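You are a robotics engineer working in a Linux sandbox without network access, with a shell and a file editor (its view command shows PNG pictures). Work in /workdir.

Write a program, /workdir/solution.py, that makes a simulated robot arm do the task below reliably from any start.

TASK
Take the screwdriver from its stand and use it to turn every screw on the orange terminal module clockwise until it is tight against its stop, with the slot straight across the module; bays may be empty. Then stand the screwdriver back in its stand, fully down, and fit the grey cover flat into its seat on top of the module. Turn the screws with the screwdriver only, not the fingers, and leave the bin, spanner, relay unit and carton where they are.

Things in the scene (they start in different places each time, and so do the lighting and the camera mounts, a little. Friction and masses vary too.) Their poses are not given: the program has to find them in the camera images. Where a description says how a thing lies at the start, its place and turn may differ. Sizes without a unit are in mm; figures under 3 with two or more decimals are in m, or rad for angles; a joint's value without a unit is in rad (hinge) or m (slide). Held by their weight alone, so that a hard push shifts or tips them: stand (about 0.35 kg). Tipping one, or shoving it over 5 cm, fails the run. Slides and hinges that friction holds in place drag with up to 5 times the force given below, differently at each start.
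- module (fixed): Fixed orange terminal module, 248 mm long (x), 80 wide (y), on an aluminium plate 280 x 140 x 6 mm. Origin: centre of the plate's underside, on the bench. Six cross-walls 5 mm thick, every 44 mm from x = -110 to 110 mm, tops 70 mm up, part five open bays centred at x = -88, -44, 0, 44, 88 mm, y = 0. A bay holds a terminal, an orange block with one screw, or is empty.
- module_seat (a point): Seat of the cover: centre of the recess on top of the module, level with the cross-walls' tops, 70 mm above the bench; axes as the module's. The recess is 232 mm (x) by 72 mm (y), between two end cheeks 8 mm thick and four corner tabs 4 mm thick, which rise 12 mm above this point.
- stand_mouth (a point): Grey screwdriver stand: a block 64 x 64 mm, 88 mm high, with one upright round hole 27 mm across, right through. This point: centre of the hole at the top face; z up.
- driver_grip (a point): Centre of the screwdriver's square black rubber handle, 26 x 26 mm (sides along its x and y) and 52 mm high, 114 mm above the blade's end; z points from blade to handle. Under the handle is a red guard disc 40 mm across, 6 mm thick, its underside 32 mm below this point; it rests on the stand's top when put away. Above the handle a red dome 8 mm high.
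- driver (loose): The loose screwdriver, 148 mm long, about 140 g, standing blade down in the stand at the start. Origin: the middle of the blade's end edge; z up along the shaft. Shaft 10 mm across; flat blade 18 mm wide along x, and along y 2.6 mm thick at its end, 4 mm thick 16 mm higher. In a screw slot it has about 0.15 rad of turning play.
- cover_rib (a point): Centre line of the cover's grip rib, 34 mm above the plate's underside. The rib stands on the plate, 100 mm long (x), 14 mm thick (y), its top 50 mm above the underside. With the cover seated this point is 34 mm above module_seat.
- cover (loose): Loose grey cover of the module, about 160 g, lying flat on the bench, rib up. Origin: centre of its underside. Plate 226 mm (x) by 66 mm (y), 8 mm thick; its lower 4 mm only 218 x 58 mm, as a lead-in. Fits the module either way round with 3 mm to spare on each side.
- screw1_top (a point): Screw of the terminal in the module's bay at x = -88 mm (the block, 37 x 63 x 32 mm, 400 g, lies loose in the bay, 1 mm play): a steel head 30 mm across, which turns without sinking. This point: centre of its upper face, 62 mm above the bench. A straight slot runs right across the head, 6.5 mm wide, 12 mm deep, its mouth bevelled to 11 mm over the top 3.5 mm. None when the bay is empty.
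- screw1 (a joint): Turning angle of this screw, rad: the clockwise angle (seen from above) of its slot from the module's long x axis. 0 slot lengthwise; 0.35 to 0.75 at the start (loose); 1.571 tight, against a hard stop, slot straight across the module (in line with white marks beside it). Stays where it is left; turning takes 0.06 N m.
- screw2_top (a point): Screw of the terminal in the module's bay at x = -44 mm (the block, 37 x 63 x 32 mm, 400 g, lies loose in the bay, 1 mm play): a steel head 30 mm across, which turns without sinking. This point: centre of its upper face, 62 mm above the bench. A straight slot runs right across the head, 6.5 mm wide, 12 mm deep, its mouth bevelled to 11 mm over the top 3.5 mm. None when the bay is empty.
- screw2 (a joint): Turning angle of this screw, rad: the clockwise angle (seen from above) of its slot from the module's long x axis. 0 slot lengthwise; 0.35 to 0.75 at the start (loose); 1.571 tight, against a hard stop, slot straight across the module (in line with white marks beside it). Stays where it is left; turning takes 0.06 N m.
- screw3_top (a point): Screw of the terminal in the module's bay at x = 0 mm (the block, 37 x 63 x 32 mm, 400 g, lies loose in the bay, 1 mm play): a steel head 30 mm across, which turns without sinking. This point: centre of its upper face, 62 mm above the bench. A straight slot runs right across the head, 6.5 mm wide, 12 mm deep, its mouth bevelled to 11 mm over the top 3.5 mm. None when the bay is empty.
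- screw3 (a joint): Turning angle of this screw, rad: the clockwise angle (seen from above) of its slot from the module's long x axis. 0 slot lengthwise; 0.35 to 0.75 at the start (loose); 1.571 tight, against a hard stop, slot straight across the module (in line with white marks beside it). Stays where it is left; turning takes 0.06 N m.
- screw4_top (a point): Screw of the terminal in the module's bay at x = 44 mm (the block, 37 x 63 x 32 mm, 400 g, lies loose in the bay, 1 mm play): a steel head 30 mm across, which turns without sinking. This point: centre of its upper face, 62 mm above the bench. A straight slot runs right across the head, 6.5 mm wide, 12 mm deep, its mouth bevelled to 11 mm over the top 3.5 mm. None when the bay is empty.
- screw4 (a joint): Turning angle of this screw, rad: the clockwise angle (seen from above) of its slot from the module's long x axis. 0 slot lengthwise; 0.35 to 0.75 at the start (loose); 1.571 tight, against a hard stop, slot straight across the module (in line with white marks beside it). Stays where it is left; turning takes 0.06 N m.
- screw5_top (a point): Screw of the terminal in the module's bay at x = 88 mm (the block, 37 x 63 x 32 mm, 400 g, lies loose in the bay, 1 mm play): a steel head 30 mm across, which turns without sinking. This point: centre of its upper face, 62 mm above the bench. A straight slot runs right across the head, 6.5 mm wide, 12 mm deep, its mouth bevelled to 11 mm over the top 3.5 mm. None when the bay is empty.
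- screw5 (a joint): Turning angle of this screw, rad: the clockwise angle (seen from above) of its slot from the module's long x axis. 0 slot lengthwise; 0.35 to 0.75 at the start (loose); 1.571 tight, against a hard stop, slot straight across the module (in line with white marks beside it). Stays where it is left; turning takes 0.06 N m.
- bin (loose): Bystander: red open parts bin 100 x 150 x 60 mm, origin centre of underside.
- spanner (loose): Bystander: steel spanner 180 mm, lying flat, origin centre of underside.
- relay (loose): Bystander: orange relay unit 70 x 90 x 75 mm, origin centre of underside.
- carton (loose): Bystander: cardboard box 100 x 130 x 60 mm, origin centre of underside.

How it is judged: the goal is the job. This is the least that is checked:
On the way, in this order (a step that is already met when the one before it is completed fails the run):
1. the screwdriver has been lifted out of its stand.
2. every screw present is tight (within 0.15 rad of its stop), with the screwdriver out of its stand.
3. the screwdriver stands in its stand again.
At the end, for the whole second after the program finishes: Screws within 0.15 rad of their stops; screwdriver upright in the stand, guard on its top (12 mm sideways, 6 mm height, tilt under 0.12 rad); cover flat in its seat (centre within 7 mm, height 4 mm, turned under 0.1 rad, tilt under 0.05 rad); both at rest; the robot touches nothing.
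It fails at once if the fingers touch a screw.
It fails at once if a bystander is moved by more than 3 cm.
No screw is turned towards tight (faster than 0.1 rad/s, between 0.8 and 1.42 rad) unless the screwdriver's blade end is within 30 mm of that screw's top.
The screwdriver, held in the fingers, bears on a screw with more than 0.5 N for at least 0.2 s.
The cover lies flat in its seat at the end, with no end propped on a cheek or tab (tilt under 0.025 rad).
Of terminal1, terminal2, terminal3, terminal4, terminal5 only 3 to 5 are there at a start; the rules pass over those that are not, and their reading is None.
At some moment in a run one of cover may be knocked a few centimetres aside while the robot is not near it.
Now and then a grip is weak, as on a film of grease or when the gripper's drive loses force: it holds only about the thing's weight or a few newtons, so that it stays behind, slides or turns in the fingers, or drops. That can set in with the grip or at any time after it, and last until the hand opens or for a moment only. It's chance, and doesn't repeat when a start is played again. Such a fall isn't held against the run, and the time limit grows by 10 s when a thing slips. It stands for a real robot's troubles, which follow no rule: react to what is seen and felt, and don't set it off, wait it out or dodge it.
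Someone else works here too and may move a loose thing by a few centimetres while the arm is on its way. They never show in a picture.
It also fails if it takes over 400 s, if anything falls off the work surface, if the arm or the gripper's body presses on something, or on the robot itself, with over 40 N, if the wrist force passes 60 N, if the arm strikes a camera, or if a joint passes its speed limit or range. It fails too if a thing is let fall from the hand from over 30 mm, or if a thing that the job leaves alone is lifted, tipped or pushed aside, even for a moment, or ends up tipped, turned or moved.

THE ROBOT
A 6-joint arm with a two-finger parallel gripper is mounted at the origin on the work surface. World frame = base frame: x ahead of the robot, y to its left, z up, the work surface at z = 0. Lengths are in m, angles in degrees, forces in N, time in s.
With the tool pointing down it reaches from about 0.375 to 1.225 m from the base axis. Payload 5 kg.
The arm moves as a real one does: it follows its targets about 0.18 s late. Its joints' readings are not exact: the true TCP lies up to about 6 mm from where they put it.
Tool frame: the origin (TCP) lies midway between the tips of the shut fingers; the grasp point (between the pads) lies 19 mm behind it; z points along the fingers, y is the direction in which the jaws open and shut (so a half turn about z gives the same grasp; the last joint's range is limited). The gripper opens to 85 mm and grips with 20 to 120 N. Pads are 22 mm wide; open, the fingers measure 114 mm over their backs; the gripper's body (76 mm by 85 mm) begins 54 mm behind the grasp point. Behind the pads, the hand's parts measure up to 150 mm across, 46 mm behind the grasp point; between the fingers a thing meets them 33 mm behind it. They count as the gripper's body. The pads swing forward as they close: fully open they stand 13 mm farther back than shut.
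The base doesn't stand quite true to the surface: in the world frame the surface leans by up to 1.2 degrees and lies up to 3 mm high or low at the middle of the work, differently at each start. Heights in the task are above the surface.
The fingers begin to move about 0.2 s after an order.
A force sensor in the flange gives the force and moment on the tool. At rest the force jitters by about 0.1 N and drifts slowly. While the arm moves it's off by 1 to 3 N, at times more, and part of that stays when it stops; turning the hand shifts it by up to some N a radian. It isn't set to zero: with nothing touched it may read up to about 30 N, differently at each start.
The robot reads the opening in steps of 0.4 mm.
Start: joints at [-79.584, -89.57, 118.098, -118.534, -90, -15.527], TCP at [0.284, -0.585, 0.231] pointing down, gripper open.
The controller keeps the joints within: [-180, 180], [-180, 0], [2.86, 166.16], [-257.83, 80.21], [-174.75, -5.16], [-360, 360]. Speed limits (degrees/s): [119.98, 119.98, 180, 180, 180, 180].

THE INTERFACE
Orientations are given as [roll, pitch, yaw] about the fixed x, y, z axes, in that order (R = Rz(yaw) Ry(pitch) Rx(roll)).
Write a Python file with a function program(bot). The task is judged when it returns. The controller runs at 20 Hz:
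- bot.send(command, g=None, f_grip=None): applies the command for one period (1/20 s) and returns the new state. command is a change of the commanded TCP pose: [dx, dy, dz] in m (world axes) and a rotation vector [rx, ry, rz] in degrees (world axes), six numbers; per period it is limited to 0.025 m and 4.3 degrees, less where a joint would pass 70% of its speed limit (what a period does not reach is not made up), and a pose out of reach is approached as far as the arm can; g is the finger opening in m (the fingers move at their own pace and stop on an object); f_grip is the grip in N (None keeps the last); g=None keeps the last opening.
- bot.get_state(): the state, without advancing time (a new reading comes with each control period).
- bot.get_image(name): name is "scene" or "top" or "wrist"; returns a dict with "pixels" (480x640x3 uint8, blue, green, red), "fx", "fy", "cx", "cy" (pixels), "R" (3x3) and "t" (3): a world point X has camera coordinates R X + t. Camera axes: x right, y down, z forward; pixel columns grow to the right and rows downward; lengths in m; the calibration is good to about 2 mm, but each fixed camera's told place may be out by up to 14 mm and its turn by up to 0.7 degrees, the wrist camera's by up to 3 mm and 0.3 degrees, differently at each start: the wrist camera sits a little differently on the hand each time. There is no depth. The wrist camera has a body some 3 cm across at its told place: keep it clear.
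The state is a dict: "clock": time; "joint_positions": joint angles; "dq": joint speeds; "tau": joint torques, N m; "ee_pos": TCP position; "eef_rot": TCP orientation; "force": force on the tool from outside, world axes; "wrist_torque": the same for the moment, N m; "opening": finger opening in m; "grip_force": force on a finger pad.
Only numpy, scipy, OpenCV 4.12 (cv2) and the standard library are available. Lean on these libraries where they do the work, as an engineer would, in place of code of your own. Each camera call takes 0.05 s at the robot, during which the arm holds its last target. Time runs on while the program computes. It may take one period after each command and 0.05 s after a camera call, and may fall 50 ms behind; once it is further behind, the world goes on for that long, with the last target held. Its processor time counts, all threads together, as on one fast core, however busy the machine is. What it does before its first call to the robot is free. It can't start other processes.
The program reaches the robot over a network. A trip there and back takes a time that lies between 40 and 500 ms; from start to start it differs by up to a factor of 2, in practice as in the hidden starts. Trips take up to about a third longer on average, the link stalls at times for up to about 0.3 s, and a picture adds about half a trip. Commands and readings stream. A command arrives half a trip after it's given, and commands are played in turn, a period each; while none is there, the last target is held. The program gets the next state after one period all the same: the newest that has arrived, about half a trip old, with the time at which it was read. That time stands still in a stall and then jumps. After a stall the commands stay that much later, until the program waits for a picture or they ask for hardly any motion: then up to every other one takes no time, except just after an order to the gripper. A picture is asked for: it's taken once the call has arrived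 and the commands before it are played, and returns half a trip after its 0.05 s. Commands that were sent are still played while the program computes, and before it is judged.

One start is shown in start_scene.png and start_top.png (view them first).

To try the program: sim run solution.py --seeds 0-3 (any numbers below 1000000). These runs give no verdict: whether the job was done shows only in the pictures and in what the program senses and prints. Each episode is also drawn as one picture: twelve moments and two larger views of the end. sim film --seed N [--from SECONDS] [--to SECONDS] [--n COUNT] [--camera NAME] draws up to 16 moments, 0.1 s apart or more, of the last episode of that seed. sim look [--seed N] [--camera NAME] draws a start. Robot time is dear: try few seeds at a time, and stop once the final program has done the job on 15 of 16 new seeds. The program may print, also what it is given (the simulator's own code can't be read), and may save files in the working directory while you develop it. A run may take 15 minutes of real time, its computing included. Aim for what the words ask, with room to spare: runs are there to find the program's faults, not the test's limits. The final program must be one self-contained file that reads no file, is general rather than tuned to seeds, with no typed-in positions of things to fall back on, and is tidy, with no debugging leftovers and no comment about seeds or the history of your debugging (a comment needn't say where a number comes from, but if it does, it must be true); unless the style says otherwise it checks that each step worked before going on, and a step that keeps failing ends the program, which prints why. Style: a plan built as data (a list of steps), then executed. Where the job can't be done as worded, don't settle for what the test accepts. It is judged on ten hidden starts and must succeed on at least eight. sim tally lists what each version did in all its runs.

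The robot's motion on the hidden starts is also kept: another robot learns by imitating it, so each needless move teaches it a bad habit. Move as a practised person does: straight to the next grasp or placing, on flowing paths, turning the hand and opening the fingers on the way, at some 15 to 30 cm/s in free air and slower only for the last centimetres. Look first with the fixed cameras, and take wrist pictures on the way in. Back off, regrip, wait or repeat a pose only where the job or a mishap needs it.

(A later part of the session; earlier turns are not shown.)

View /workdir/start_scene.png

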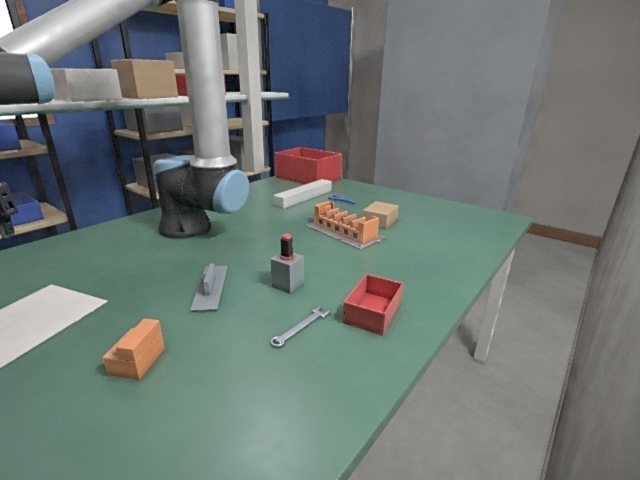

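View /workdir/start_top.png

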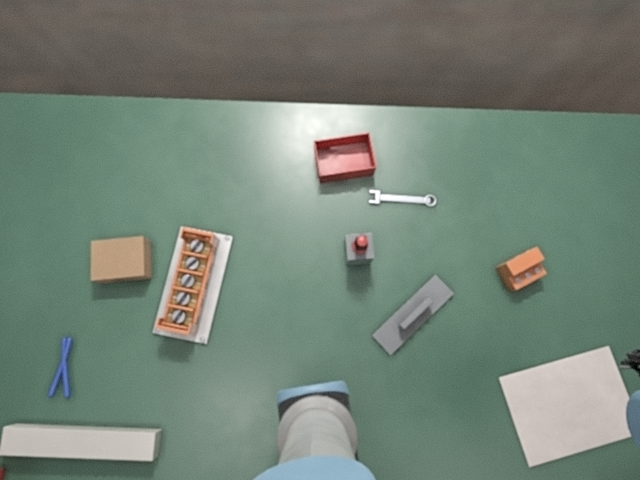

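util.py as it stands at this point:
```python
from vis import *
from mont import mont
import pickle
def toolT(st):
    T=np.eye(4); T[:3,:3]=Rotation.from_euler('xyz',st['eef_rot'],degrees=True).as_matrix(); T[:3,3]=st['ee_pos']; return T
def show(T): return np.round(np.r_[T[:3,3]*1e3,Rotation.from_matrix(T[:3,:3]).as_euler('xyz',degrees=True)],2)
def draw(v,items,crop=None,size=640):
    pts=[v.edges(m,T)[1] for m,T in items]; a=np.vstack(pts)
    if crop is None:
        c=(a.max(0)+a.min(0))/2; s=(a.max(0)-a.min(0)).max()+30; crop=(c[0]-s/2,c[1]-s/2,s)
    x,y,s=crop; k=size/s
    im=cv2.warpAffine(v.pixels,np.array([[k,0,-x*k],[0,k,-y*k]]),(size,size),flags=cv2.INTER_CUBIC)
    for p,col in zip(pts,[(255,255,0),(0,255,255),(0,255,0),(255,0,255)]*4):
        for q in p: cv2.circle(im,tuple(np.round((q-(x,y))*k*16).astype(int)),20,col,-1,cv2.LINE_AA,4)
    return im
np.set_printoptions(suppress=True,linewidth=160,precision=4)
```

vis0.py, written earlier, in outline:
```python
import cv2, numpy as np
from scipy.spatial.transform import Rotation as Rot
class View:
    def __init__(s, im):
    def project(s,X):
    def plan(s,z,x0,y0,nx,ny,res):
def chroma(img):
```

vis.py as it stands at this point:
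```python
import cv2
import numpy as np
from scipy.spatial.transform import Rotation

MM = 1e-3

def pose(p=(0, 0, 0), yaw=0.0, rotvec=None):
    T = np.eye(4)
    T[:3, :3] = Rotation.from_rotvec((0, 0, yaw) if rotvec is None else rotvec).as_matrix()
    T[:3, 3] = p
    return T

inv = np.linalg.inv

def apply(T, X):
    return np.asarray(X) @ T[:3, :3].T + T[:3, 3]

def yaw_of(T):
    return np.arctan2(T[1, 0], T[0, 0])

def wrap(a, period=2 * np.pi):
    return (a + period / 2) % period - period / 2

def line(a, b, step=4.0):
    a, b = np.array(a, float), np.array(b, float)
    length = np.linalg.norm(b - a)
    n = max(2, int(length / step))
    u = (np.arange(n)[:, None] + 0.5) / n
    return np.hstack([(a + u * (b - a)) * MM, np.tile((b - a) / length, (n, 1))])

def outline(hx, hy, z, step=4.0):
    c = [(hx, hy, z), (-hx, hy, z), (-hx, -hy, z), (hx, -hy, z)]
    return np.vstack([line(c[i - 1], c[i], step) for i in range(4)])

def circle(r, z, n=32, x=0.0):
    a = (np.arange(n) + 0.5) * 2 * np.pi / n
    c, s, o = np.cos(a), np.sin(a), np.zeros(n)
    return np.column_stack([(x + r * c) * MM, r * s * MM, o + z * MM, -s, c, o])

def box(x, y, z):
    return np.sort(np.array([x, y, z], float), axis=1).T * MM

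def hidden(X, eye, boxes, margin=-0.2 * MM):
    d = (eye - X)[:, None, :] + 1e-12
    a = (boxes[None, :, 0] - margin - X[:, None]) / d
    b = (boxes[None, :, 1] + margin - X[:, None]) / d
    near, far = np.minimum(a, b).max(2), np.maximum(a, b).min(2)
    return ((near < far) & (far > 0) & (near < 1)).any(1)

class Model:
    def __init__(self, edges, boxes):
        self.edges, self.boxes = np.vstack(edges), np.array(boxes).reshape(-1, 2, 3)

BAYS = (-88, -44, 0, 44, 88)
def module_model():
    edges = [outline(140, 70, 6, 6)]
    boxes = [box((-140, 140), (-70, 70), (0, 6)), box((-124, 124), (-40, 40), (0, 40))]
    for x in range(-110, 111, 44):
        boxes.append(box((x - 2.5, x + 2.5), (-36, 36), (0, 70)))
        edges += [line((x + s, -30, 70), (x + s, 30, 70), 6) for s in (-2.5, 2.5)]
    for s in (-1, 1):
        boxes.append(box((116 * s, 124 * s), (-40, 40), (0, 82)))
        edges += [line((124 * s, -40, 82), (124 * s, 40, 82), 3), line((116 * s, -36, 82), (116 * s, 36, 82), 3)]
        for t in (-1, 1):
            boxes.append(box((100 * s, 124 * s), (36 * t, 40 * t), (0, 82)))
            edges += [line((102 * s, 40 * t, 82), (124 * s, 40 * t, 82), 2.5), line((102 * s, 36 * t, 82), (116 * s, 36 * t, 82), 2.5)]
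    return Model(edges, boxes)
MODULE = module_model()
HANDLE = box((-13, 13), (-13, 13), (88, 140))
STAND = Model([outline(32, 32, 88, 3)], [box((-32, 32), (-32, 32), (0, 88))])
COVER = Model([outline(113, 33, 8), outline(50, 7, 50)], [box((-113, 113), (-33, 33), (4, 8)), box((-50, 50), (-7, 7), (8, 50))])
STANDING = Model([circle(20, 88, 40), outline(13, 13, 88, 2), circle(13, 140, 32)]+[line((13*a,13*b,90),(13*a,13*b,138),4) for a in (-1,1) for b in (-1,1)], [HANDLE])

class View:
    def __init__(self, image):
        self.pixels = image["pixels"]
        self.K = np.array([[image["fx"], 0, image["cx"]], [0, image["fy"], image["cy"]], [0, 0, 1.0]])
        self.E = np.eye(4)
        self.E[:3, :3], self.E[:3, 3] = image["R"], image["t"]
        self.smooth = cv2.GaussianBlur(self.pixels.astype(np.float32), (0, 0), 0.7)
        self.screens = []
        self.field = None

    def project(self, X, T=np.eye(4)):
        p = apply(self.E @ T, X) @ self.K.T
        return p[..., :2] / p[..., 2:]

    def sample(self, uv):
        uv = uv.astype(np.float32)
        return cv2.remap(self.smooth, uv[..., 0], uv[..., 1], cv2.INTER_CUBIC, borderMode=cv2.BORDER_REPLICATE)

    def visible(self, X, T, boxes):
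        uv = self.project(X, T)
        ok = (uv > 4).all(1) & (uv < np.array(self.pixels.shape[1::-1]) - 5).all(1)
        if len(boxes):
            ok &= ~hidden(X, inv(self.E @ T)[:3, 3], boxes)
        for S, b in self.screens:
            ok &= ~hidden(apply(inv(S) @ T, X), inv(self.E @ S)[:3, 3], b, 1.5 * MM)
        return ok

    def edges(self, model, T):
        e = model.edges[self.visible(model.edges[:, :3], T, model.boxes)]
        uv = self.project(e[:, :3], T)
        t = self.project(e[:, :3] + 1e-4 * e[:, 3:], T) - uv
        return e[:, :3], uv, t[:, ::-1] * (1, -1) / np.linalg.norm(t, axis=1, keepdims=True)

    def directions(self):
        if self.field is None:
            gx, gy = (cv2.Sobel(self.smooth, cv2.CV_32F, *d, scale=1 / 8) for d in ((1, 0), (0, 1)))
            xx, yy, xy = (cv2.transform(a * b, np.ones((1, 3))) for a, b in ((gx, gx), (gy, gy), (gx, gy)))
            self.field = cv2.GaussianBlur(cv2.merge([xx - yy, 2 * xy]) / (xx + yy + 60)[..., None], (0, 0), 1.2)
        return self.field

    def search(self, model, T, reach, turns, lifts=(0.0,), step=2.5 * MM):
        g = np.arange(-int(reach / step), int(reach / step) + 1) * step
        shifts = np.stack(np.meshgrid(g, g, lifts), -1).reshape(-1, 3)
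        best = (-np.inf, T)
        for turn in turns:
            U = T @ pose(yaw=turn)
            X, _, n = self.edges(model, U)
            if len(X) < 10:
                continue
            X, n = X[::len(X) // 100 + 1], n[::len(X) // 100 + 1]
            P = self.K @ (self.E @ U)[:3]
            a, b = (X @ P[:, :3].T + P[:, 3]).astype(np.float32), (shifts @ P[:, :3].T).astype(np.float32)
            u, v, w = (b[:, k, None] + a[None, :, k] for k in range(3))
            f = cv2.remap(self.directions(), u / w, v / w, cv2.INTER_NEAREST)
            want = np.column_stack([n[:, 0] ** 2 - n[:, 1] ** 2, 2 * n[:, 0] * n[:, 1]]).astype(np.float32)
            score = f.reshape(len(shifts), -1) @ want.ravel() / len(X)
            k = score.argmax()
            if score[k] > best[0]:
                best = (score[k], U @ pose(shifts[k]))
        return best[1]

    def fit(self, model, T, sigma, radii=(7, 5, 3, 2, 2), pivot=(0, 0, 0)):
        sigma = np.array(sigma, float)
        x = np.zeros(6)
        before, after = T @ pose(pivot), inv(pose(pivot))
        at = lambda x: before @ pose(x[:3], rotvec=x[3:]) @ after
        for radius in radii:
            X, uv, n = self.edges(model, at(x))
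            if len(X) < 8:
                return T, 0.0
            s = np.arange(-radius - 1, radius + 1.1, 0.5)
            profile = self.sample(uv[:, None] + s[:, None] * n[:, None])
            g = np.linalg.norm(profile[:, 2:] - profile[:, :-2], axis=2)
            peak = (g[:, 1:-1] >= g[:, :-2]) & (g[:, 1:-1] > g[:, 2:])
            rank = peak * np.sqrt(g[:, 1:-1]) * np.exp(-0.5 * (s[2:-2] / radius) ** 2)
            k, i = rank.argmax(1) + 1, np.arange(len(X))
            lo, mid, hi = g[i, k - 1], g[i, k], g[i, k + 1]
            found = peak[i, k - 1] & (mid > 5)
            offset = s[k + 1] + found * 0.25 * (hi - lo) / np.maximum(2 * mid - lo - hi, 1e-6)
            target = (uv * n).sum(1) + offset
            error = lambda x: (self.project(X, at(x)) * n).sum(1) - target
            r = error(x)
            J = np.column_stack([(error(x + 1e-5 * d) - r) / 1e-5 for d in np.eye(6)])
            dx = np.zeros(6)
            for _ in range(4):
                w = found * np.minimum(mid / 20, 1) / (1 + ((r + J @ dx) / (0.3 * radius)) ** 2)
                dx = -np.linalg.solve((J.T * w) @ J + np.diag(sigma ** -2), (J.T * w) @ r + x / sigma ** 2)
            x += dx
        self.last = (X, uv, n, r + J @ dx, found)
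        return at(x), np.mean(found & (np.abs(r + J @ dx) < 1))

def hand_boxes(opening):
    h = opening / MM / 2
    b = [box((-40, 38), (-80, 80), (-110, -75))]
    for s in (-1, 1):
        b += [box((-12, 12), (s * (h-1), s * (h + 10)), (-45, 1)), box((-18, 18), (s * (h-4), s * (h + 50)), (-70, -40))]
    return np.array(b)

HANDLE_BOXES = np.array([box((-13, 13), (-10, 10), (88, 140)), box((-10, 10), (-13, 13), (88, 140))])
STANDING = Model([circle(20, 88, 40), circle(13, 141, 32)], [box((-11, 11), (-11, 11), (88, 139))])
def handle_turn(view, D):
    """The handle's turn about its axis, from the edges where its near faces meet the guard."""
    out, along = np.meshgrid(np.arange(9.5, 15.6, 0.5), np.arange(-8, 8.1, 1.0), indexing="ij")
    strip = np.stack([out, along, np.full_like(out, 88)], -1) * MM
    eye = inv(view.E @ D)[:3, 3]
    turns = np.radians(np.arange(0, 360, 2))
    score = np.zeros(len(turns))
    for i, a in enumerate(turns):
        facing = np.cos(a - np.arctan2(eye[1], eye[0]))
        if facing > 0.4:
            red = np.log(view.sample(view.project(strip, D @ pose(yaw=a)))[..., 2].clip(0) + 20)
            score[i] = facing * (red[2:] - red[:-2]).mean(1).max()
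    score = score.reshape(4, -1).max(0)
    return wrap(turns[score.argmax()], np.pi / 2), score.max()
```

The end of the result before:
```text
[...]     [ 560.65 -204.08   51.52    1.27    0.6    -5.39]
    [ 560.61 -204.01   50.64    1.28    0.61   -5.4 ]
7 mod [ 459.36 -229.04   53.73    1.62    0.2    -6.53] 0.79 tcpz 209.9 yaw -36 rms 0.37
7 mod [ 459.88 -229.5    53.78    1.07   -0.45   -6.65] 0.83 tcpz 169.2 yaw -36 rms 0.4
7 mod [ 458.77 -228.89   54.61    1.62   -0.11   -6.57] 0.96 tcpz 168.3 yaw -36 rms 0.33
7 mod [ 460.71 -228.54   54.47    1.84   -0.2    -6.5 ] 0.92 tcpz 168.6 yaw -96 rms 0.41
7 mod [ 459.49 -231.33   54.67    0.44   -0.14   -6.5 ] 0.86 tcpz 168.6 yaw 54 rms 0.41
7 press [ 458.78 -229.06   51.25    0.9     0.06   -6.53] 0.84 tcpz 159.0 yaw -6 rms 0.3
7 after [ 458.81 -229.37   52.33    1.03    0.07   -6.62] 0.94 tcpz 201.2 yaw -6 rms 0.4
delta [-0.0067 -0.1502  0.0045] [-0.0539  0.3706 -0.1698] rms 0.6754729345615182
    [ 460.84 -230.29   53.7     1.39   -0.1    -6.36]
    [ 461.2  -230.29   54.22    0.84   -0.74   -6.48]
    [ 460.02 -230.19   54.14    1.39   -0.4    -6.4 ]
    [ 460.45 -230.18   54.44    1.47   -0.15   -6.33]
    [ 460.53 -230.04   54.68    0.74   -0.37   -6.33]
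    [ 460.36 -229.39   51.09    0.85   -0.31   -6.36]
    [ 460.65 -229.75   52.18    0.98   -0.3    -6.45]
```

```bash
cd /workdir; cat > t5.py <<'E'
from util import *
import vis0
from scipy.optimize import least_squares
DRV=np.array([box((-20,20),(-20,20),(7,13)),box((-13,13),(-13,13),(-53,7)),box((-9,9),(-5,5),(13,97))])
out=[]
for name,fs in (('2',('d/p1_00.pk','d/p2_00.pk')),('5',('d/p1_01.pk',)),('7',('d/p2_01.pk',))):
  obs=[]
  for f in fs:
    pics=pickle.load(open(f,'rb'))[0]
    mod,st,cov=vis0.coarse(vis0.View(pics[0][1]))
    for tag,im,s,_,_ in pics[1:]:
        if tag.startswith('mod') or tag in('press','after'):
            v=View(im); H=toolT(s); v.screens=[(H,hand_boxes(s['opening']))]+([(H,DRV)] if s['opening']<.03 else [])
            T=v.search(MODULE,pose((mod[1],mod[2],0),mod[3]),.035,np.radians([-2,0,2]),np.arange(-.012,.0121,.004))
            r=[v.fit(MODULE,T@pose((0,0,.07),rotvec=(a,0,0))@pose((0,0,-.07)),[.02,.02,.02,.03,.03,.1],pivot=(0,0,.06)) for a in (-.02,0,.02)]
            T,q=max(r,key=lambda r:r[1]); v.fit(MODULE,T,[.02,.02,.02,.03,.03,.1],radii=(2,))
            X,uv,n,r,fo=v.last; k=fo&(abs(r)<1.5)
            obs.append((v,H,X[k],n[k],uv[k]+n[k]*((v.project(X,T)*n).sum(1)-r-(uv*n).sum(1))[k,None],T))
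            if name=='7':
                im=cv2.resize(v.pixels,None,fx=1.5,fy=1.5)
                for p,nn,rr,ff in zip(uv*1.5,n,r,fo): cv2.line(im,tuple(p.astype(int)),tuple((p-nn*rr*12).astype(int)),(255,255,0) if ff else (0,0,255))
                out.append(im[:600,150:790])
  def f(x,use):
    out=[]; x=x*use
    for v,H,X,n,uv,T in obs:
        G=H@pose((0,0,-.1425))@pose(x[:3],rotvec=x[3:6])@pose((0,0,.1425))@inv(H)
        X=X.copy(); pl=X[:,2]<.01; X[pl,:2]*=1+x[14]/np.array([.14,.07]); X[pl,2]+=x[15]; X[X[:,2]>.08,2]+=x[16]
        p=(v.project(X,inv(G)@obs[0][5]@pose(x[6:9],rotvec=x[9:12]))-v.K[:2,2])/v.K[0,0]
        p=p*(1+x[12]+x[13]*(p**2).sum(1,keepdims=True))*v.K[0,0]+v.K[:2,2]
        out.append(((p-uv)*n).sum(1))
    return np.r_[np.concatenate(out),x[2]*1e4,x[5]*1e3]
  for e in ([0,0,0,0,0],[0,1,0,0,0],[1,1,0,0,0],[0,1,1,1,1],[1,1,1,1,1]):
    s=least_squares(f,np.zeros(17),x_scale=1e-3,args=(np.r_[np.ones(12),e],),loss='soft_l1',f_scale=.5); x=s.x
    print(name,'delta',x[:3]*1e3,np.degrees(x[3:6]),'f,k1',x[12:14],x[14:]*1e3,'rms',s.fun.std().round(3),show(obs[0][5]@pose(x[6:9],rotvec=x[9:12])@pose((0,0,.062))))
mont(out[:6])
E
python3 t5.py
```

View /workdir/m.png

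```text
2 delta [ 3.0185 -1.5992  0.0026] [-0.0305  0.0623 -0.4627] f,k1 [0. 0.] [0. 0. 0.] rms 0.528 [518.61 245.06  59.32   0.81   0.7   -9.34]
2 delta [ 3.025  -1.5805  0.0025] [-0.0235  0.0818 -0.4598] f,k1 [-0.      0.0062] [0. 0. 0.] rms 0.528 [518.62 245.06  59.02   0.81   0.72  -9.33]
2 delta [ 2.1213 -1.3539  0.0031] [ 0.0097 -0.1041 -0.4224] f,k1 [-0.0185 -0.0044] [0. 0. 0.] rms 0.492 [518.53 245.01  64.19   0.9    0.63  -9.37]
2 delta [ 2.9686 -1.1766  0.0026] [ 0.0577  0.0469 -0.3986] f,k1 [ 0.0206 -0.0003] [-0.2822 -1.0478  0.1603] rms 0.438 [518.53 245.05  59.59   0.92   0.53  -9.39]
2 delta [ 3.0937 -1.1799  0.0025] [ 0.0582  0.0644 -0.398 ] f,k1 [0.0024 0.0004] [-0.315  -1.0719  0.1739] rms 0.438 [518.53 245.05  58.96   0.91   0.52  -9.39]
5 delta [-1.246  -2.1594  0.    ] [-0.1249  0.0302  0.    ] f,k1 [0. 0.] [0. 0. 0.] rms 0.406 [ 560.59 -204.05   51.2     1.18    0.63   -5.4 ]
5 delta [-1.0832 -2.269  -0.    ] [-0.1459  0.0326  0.    ] f,k1 [-0.      0.0081] [0. 0. 0.] rms 0.408 [ 560.6  -204.08   50.78    1.17    0.73   -5.39]
5 delta [-2.125  -1.9013 -0.    ] [-0.0902 -0.185  -0.    ] f,k1 [-0.0198 -0.0082] [0. 0. 0.] rms 0.361 [ 560.48 -204.12   56.81    1.31    0.55   -5.43]
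5 delta [-0.639  -1.4351  0.    ] [-0.0058 -0.1462  0.    ] f,k1 [-0.0214 -0.0067] [-0.5237 -0.1256  0.1041] rms 0.312 [ 560.4  -204.13   51.8     1.32    0.44   -5.44]
5 delta [-0.2645 -1.3627  0.    ] [ 0.0077 -0.114   0.    ] f,k1 [ 0.0058 -0.005 ] [-0.6064 -0.1529  0.199 ] rms 0.31 [ 560.39 -204.12   50.18    1.32    0.44   -5.44]
7 delta [ 0.0025 -0.0648  0.0025] [-0.0363  0.3752 -0.2199] f,k1 [0. 0.] [0. 0. 0.] rms 0.733 [ 460.52 -230.12   54.13    1.1    -0.28   -6.34]
7 delta [0.1358 0.4024 0.0023] [ 0.077   0.424  -0.2577] f,k1 [-0.      0.0233] [0. 0. 0.] rms 0.708 [ 460.55 -230.1    52.97    1.11   -0.2    -6.27]
7 delta [-0.7874  0.1128  0.0025] [-0.007   0.1492 -0.1543] f,k1 [-0.0239  0.0121] [0. 0. 0.] rms 0.673 [ 460.42 -230.18   59.33    1.16   -0.23   -6.39]
7 delta [1.2305 0.4842 0.0019] [ 0.082   0.0754 -0.0103] f,k1 [0.0176 0.0111] [-0.8667 -0.1181 -0.1565] rms 0.581 [ 460.33 -230.14   54.1     1.24   -0.37   -6.49]
7 delta [1.6657 0.5919 0.0017] [ 0.11    0.1411 -0.0033] f,k1 [0.0088 0.0136] [-0.9664 -0.259  -0.1152] rms 0.578 [ 460.34 -230.11   51.87    1.25   -0.38   -6.49]
```

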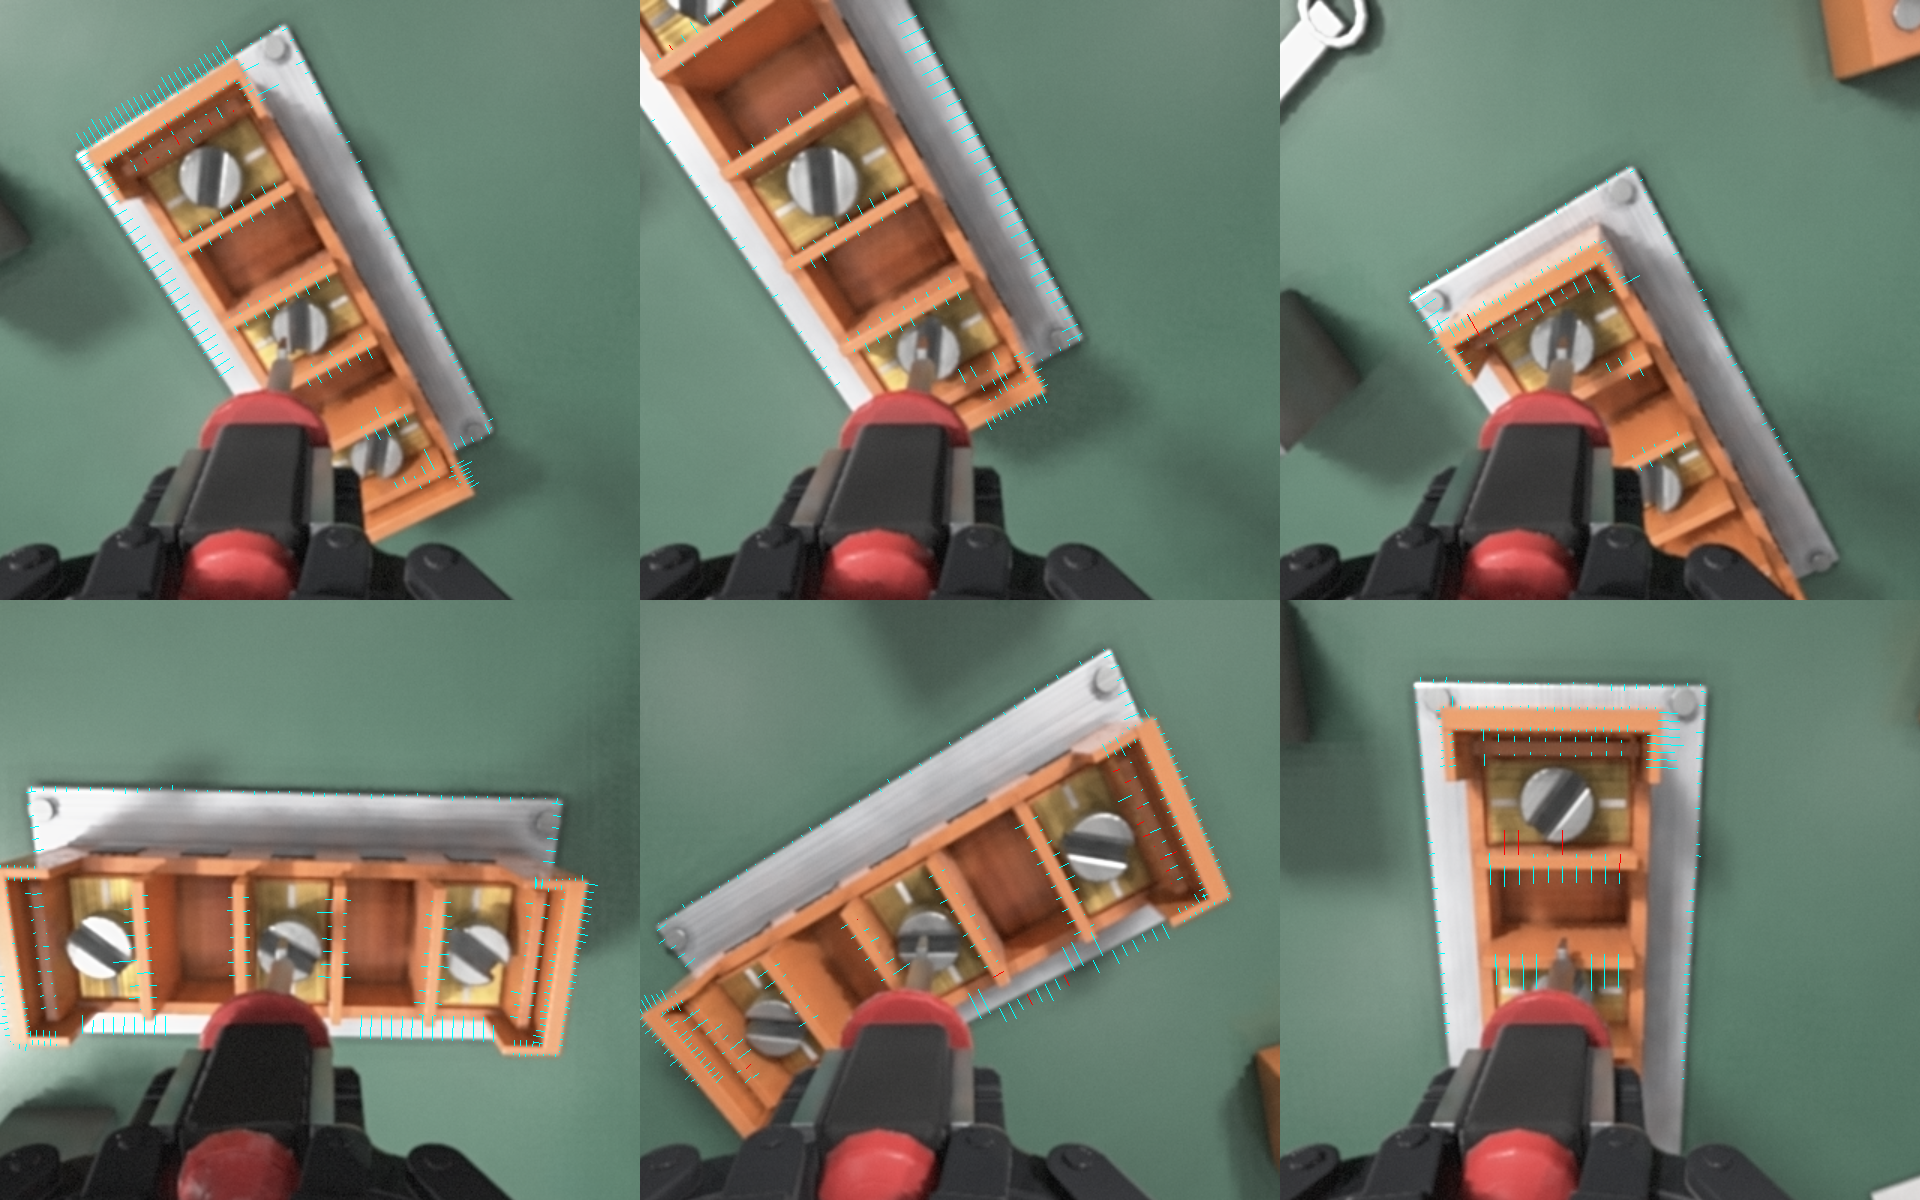

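```bash
cd /workdir; sed -i 's/outline(140, 70, 6, 6)/outline(139.4, 69.4, 6, 6)/' vis.py; python3 t4.py | grep delta; cat > t6.py <<'E'
from util import *
out=[]
for f in ('d/p2_00.pk','d/p2_01.pk'):
    p=pickle.load(open(f,'rb'))[0][1][1]['pixels']
    im=cv2.resize((255*(p[280:480]/255.)**.6).astype(np.uint8),None,fx=3,fy=3,interpolation=cv2.INTER_CUBIC)
    out.append(im)
mont(out,1)
E
python3 t6.py
```

View /workdir/m.png

```text
delta [ 3.2904 -1.1163  0.004 ] [ 0.067  -0.0399 -0.2929] rms 0.4198574378952632
delta [-0.428  -1.4995  0.    ] [-0.0183 -0.1648  0.    ] rms 0.31768693209421933
delta [1.0702 1.7931 0.0075] [0.3236 0.0784 0.0055] rms 0.8033837897793535
```

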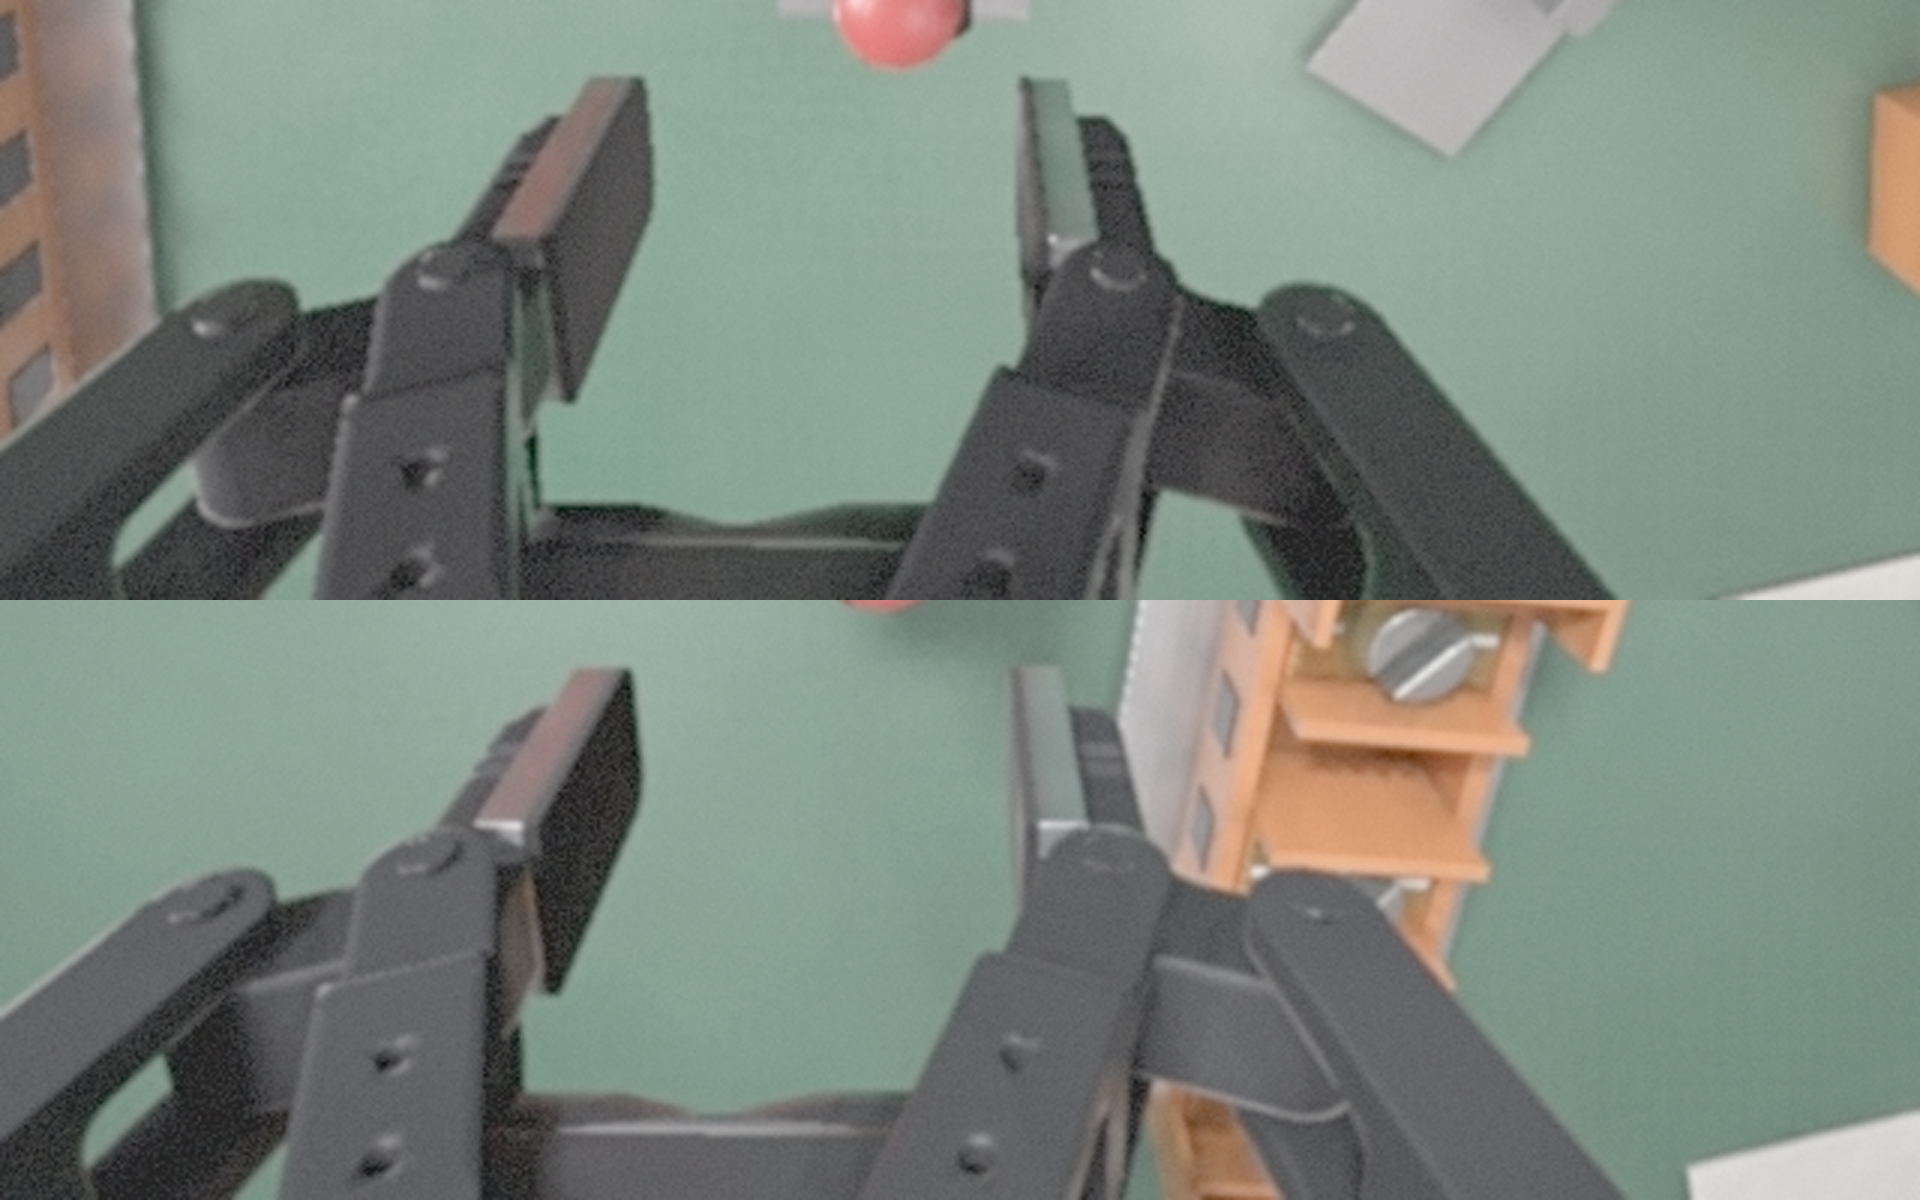

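```bash
cd /workdir; cat > t7.py <<'E'
from util import *
he=pickle.load(open('d/he.pk','rb'))
def G_of(x): return pose((0,0,-.1425))@pose(x[:3],rotvec=x[3:6])@pose((0,0,.1425))
pics=pickle.load(open('d/p2_00.pk','rb'))[0]
v=View(pics[1][1]); 
MOUNT=np.eye(4); MOUNT[:3,:3]=[[0,-.944802,-.327642],[1,0,0],[0,-.327642,.944802]]; MOUNT[:3,3]=(.08383,.0178,-.14253)
x=he['2'].copy(); x[2]=.0015; x[5]=np.radians(-.15)
v.E=inv(G_of(x)@MOUNT)
segs=[((596,77,11),(636,77,11)),((644,90,9),(654,190,-9)),((650,218,-11),(582,386,-11)),((1026,78,11),(1062,78,11)),((1082,117,6.5),(1108,117,6.5)),
((1131,150,6.5),(1151,240,6.5)),((505,162,6.5),(463,230,6.5)),((160,320,13.5),(30,415,13.5)),((1395,330,13.5),(1590,565,13.5)),((310,313,6.5),(368,298,6.5)),((1195,295,6.5),(1248,309,6.5)),
((560,505,12),(655,506,12)),((840,504,12),(925,504,12)),((995,380,19.5),(945,482,19.5)),((541,430,-10),(541,495,-10)),((238,282,13.5),(268,279,13.5)),((1295,285,13.5),(1322,286,13.5))]
def snap(a,b):
    u=np.linspace(0,1,12); p=a+u[:,None]*(b-a); t=(b-a)/np.linalg.norm(b-a); n=np.array([t[1],-t[0]]); s=np.arange(-3,3.01,.1)
    pr=v.sample(p[:,None]+s[:,None]*n); g=np.linalg.norm(pr[:,10:]-pr[:,:-10],axis=2); o=s[5:-5][g.argmax(1)]; c=np.polyfit(u,o,1)
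    print(np.round(c,2),np.std(o-np.polyval(c,u)).round(2),g.max(1).mean().round())
    return a+c[1]*n,b+(c[0]+c[1])*n
def bp(p,x):
    C=inv(v.E); d=C[:3,:3]@inv(v.K)@[*p,1]; return (C[:3,3]+d*(x*MM-C[0,3])/d[0])/MM
S=[]
for a,b in segs:
    pa,pb=snap(*[(np.array(q[:2])+.5)/3-.5+(0,280) for q in (a,b)]); S.append((bp(pa,a[2]).round(1),bp(pb,b[2]).round(1)))
for s in S: print(tuple(map(float,np.r_[s])),',')
pickle.dump(S,open('d/grip.pk','wb'))
GR=Model([line(a,b,1) for a,b in S],[])
out=[]
for k,f in (('2','d/p2_00.pk'),('7','d/p2_01.pk')):
  for i in (1,-1):
    v=View(pickle.load(open(f,'rb'))[0][i][1]); v.E=inv(MOUNT)
    T=v.search(GR,np.eye(4),.004,[0],(-.002,0,.002),step=.0005)
    T,q=v.fit(GR,T,[.002]*3+[.003]*3,radii=(3,2,2),pivot=MOUNT[:3,3]); G=inv(T)
    print(k,q,show(pose((0,0,.1425))@G@pose((0,0,-.1425))),apply(G,(0,0,.11))*1e3,apply(G_of(he[k]),(0,0,.11))*1e3)
    out.append(draw(v,[(GR,T)],(0,150,640),960)[270:500])
mont(out,2)
E
python3 t7.py
```

View /workdir/m.png

```text
[-0.11  0.41] 0.08 32.0
[-0.76  1.03] 0.2 48.0
[-0.03 -0.09] 0.16 45.0
[-0.38  0.08] 0.18 33.0
[-0.56  0.59] 0.19 61.0
[ 1.21 -0.55] 0.23 59.0
[-0.45 -0.59] 0.39 39.0
[1.84 1.11] 0.38 35.0
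[ 0.1  -0.79] 0.33 43.0
[-0.88  1.18] 0.17 55.0
[-0.14  0.5 ] 0.21 60.0
[-0.4   0.85] 0.32 54.0
[0.29 0.3 ] 0.11 41.0
[ 0.74 -1.87] 0.2 42.0
[ 1.06 -1.44] 0.22 49.0
[-0.28  0.61] 0.16 41.0
[-0.41  0.92] 0.15 43.0
(11.0, -30.9, -4.5, 11.0, -25.6, -4.6) ,
(9.0, -24.3, -4.6, -9.0, -25.6, -1.0) ,
(-11.0, -25.6, -4.7, -11.0, -25.5, -35.8) ,
(11.0, 25.9, -4.7, 11.0, 30.6, -5.0) ,
(6.5, 33.3, -6.6, 6.5, 36.6, -7.0) ,
(6.5, 38.3, -14.9, 6.5, 38.4, -32.7) ,
(6.5, -38.8, -17.7, 6.5, -38.7, -31.0) ,
(13.5, -55.4, -54.5, 13.5, -58.2, -66.2) ,
(13.5, 56.1, -55.2, 13.5, 61.6, -78.9) ,
(6.5, -48.7, -44.3, 6.5, -43.6, -42.5) ,
(6.5, 41.4, -41.5, 6.5, 46.4, -43.7) ,
(12.0, -13.7, -72.4, 12.0, -6.4, -72.6) ,
(12.0, 7.8, -72.4, 12.0, 14.3, -72.3) ,
(19.5, 19.3, -67.5, 19.5, 15.7, -77.3) ,
(-10.0, -28.0, -43.2, -10.0, -24.8, -51.5) ,
(13.5, -52.0, -48.7, 13.5, -49.3, -48.3) ,
(13.5, 49.1, -48.5, 13.5, 51.6, -48.8) ,
2 1.0 [ 3.28 -1.06  1.53  0.1  -0.05 -0.1 ] [  3.0745  -1.5074 111.5321] [  3.1138  -1.4109 110.0038]
2 1.0 [ 3.26 -1.02  1.53  0.12 -0.03 -0.08] [  3.1241  -1.5641 111.5274] [  3.1138  -1.4109 110.0038]
7 0.9707602339181286 [ 1.18 -0.06  2.46 -0.01 -0.06  0.12] [  0.8943   0.0051 112.4585] [  1.4157   0.3672 110.0033]
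7 0.9532163742690059 [ 1.18 -0.04  2.45 -0.   -0.04  0.08] [  1.0067  -0.0353 112.4512] [  1.4157   0.3672 110.0033]
```

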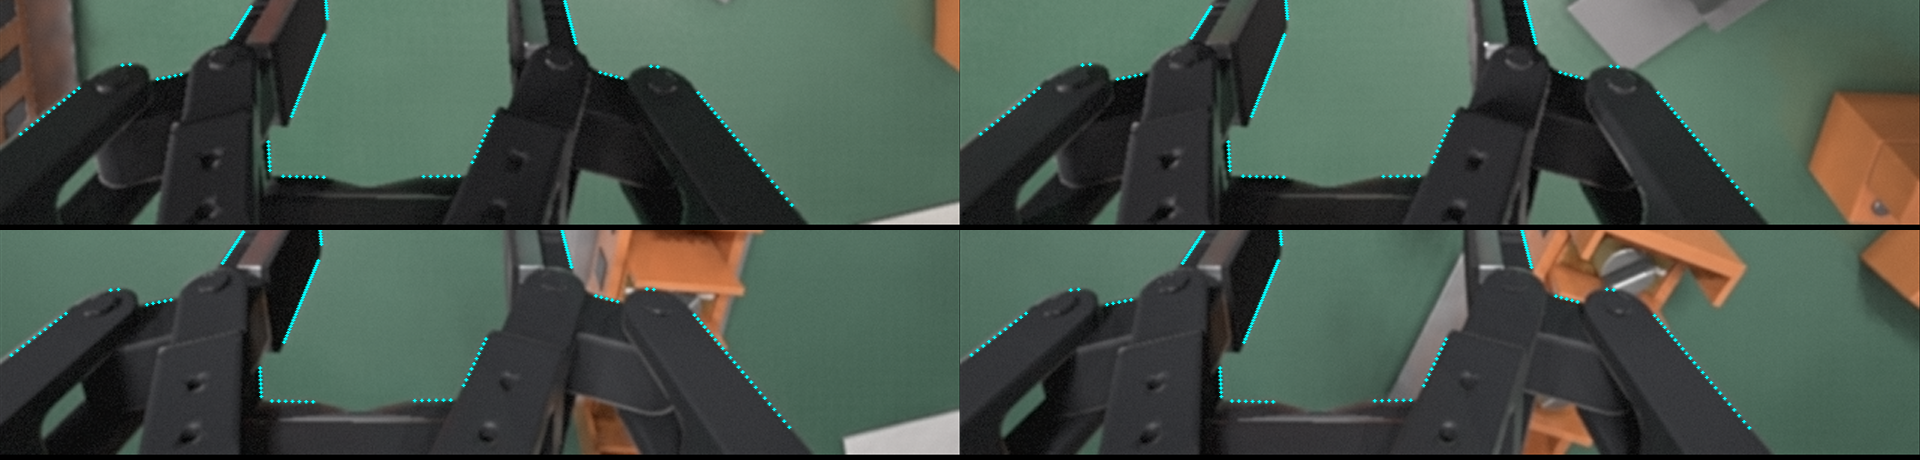

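```bash
cd /workdir; cat > t8.py <<'E'
from util import *
import vis0
MOUNT=np.eye(4); MOUNT[:3,:3]=[[0,-.944802,-.327642],[1,0,0],[0,-.327642,.944802]]; MOUNT[:3,3]=(.08383,.0178,-.14253)
GR=Model([line(a,b,1) for a,b in pickle.load(open('d/grip.pk','rb'))],[])
FLIP=pose(rotvec=(np.pi,0,0))
H=Model([circle(20,88,60),circle(20,82,60),circle(13,140,40),circle(10,146,40),line((13,-9,88),(13,9,88),1.5),line((9,0,0),(9,0,16),2),line((0,5,20),(0,5,80)),line((0,-5,20),(0,-5,80))],[])
out=[]
for k,f in (('2','d/p2_00.pk'),('7','d/p2_01.pk')):
    pics=pickle.load(open(f,'rb'))[0]
    v=View(pics[1][1]); v.E=inv(MOUNT)
    T=v.search(GR,np.eye(4),.004,[0],(-.002,0,.002),step=.0005)
    T,q=v.fit(GR,T,[.002]*3+[.003]*3,radii=(3,2,2),pivot=MOUNT[:3,3]); G=inv(T)
    def view(i):
        v=View(pics[i][1]); Hd=inv(v.E)@inv(MOUNT); v.E=inv(Hd@G@MOUNT); return v,Hd
    mod,st,cov=vis0.coarse(vis0.View(pics[0][1]))
    for i in (1,2):
        v,Hd=view(i)
        T=v.search(STAND,pose((st[1],st[2],0),0),.05,np.radians(np.arange(-45,45,6)),(-.008,0,.008))
        v.screens=[(T@pose((0,0,.006)),np.array([HANDLE])),(Hd,hand_boxes(.05))]
        S,q=v.fit(STAND,T,[.02,.02,.02,.01,.01,.2],pivot=(0,0,.088)); print('stand',show(S@pose((0,0,.088))),q)
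    v,Hd=view(3); D=inv(Hd)@S@pose((0,0,.006)); print('in hand',show(D))
    for i in (11,10):
        v,Hd=view(i); v.screens=[(Hd,hand_boxes(.026)),(Hd,np.array([box((-20,20),(-20,20),(7,13)),box((-13,13),(-13,13),(-53,7)),box((-9,9),(-5,5),(13,97))]))]
        M=v.search(MODULE,pose((mod[1],mod[2],0),mod[3]),.035,np.radians([-2,0,2]),np.arange(-.012,.0121,.004)); M,q=v.fit(MODULE,M,[.02,.02,.02,.03,.03,.1],pivot=(0,0,.06)); print('wall',apply(M,(.022,0,.07)),'stand in mod',apply(inv(M),apply(S,(0,0,.088))),q)
    for i in (4,5,8):
        v,Hd=view(i); out.append(draw(v,[(H,Hd@pose((D[0,3],0,D[2,3]))@FLIP)],(160,210,230)))
mont(out)
E
python3 t8.py
```

View /workdir/m.png

```text
stand [627.93 -90.85  80.46   0.11  -0.13  -1.96] 0.9305555555555556
stand [627.76 -91.18  80.37   0.09   0.04  -1.73] 1.0
in hand [   2.12   -1.66   99.54 -179.9    -0.06   17.61]
wall [0.5402 0.2413 0.0663] stand in mod [ 0.1638 -0.3128  0.0914] 0.9613733905579399
wall [0.5399 0.2412 0.0659] stand in mod [ 0.1639 -0.3127  0.0919] 0.9596412556053812
stand [619.19 -92.54  82.08   0.12  -0.07  -5.78] 0.9166666666666666
stand [619.7  -92.82  82.36   0.12   0.11  -5.23] 1.0
in hand [   0.79   -0.11   99.52 -179.87   -0.13   21.55]
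wall [ 0.4815 -0.2325  0.059 ] stand in mod [0.1432 0.1551 0.09  ] 0.9606986899563319
wall [ 0.4814 -0.2323  0.0588] stand in mod [0.1432 0.155  0.0902] 0.9819819819819819
```

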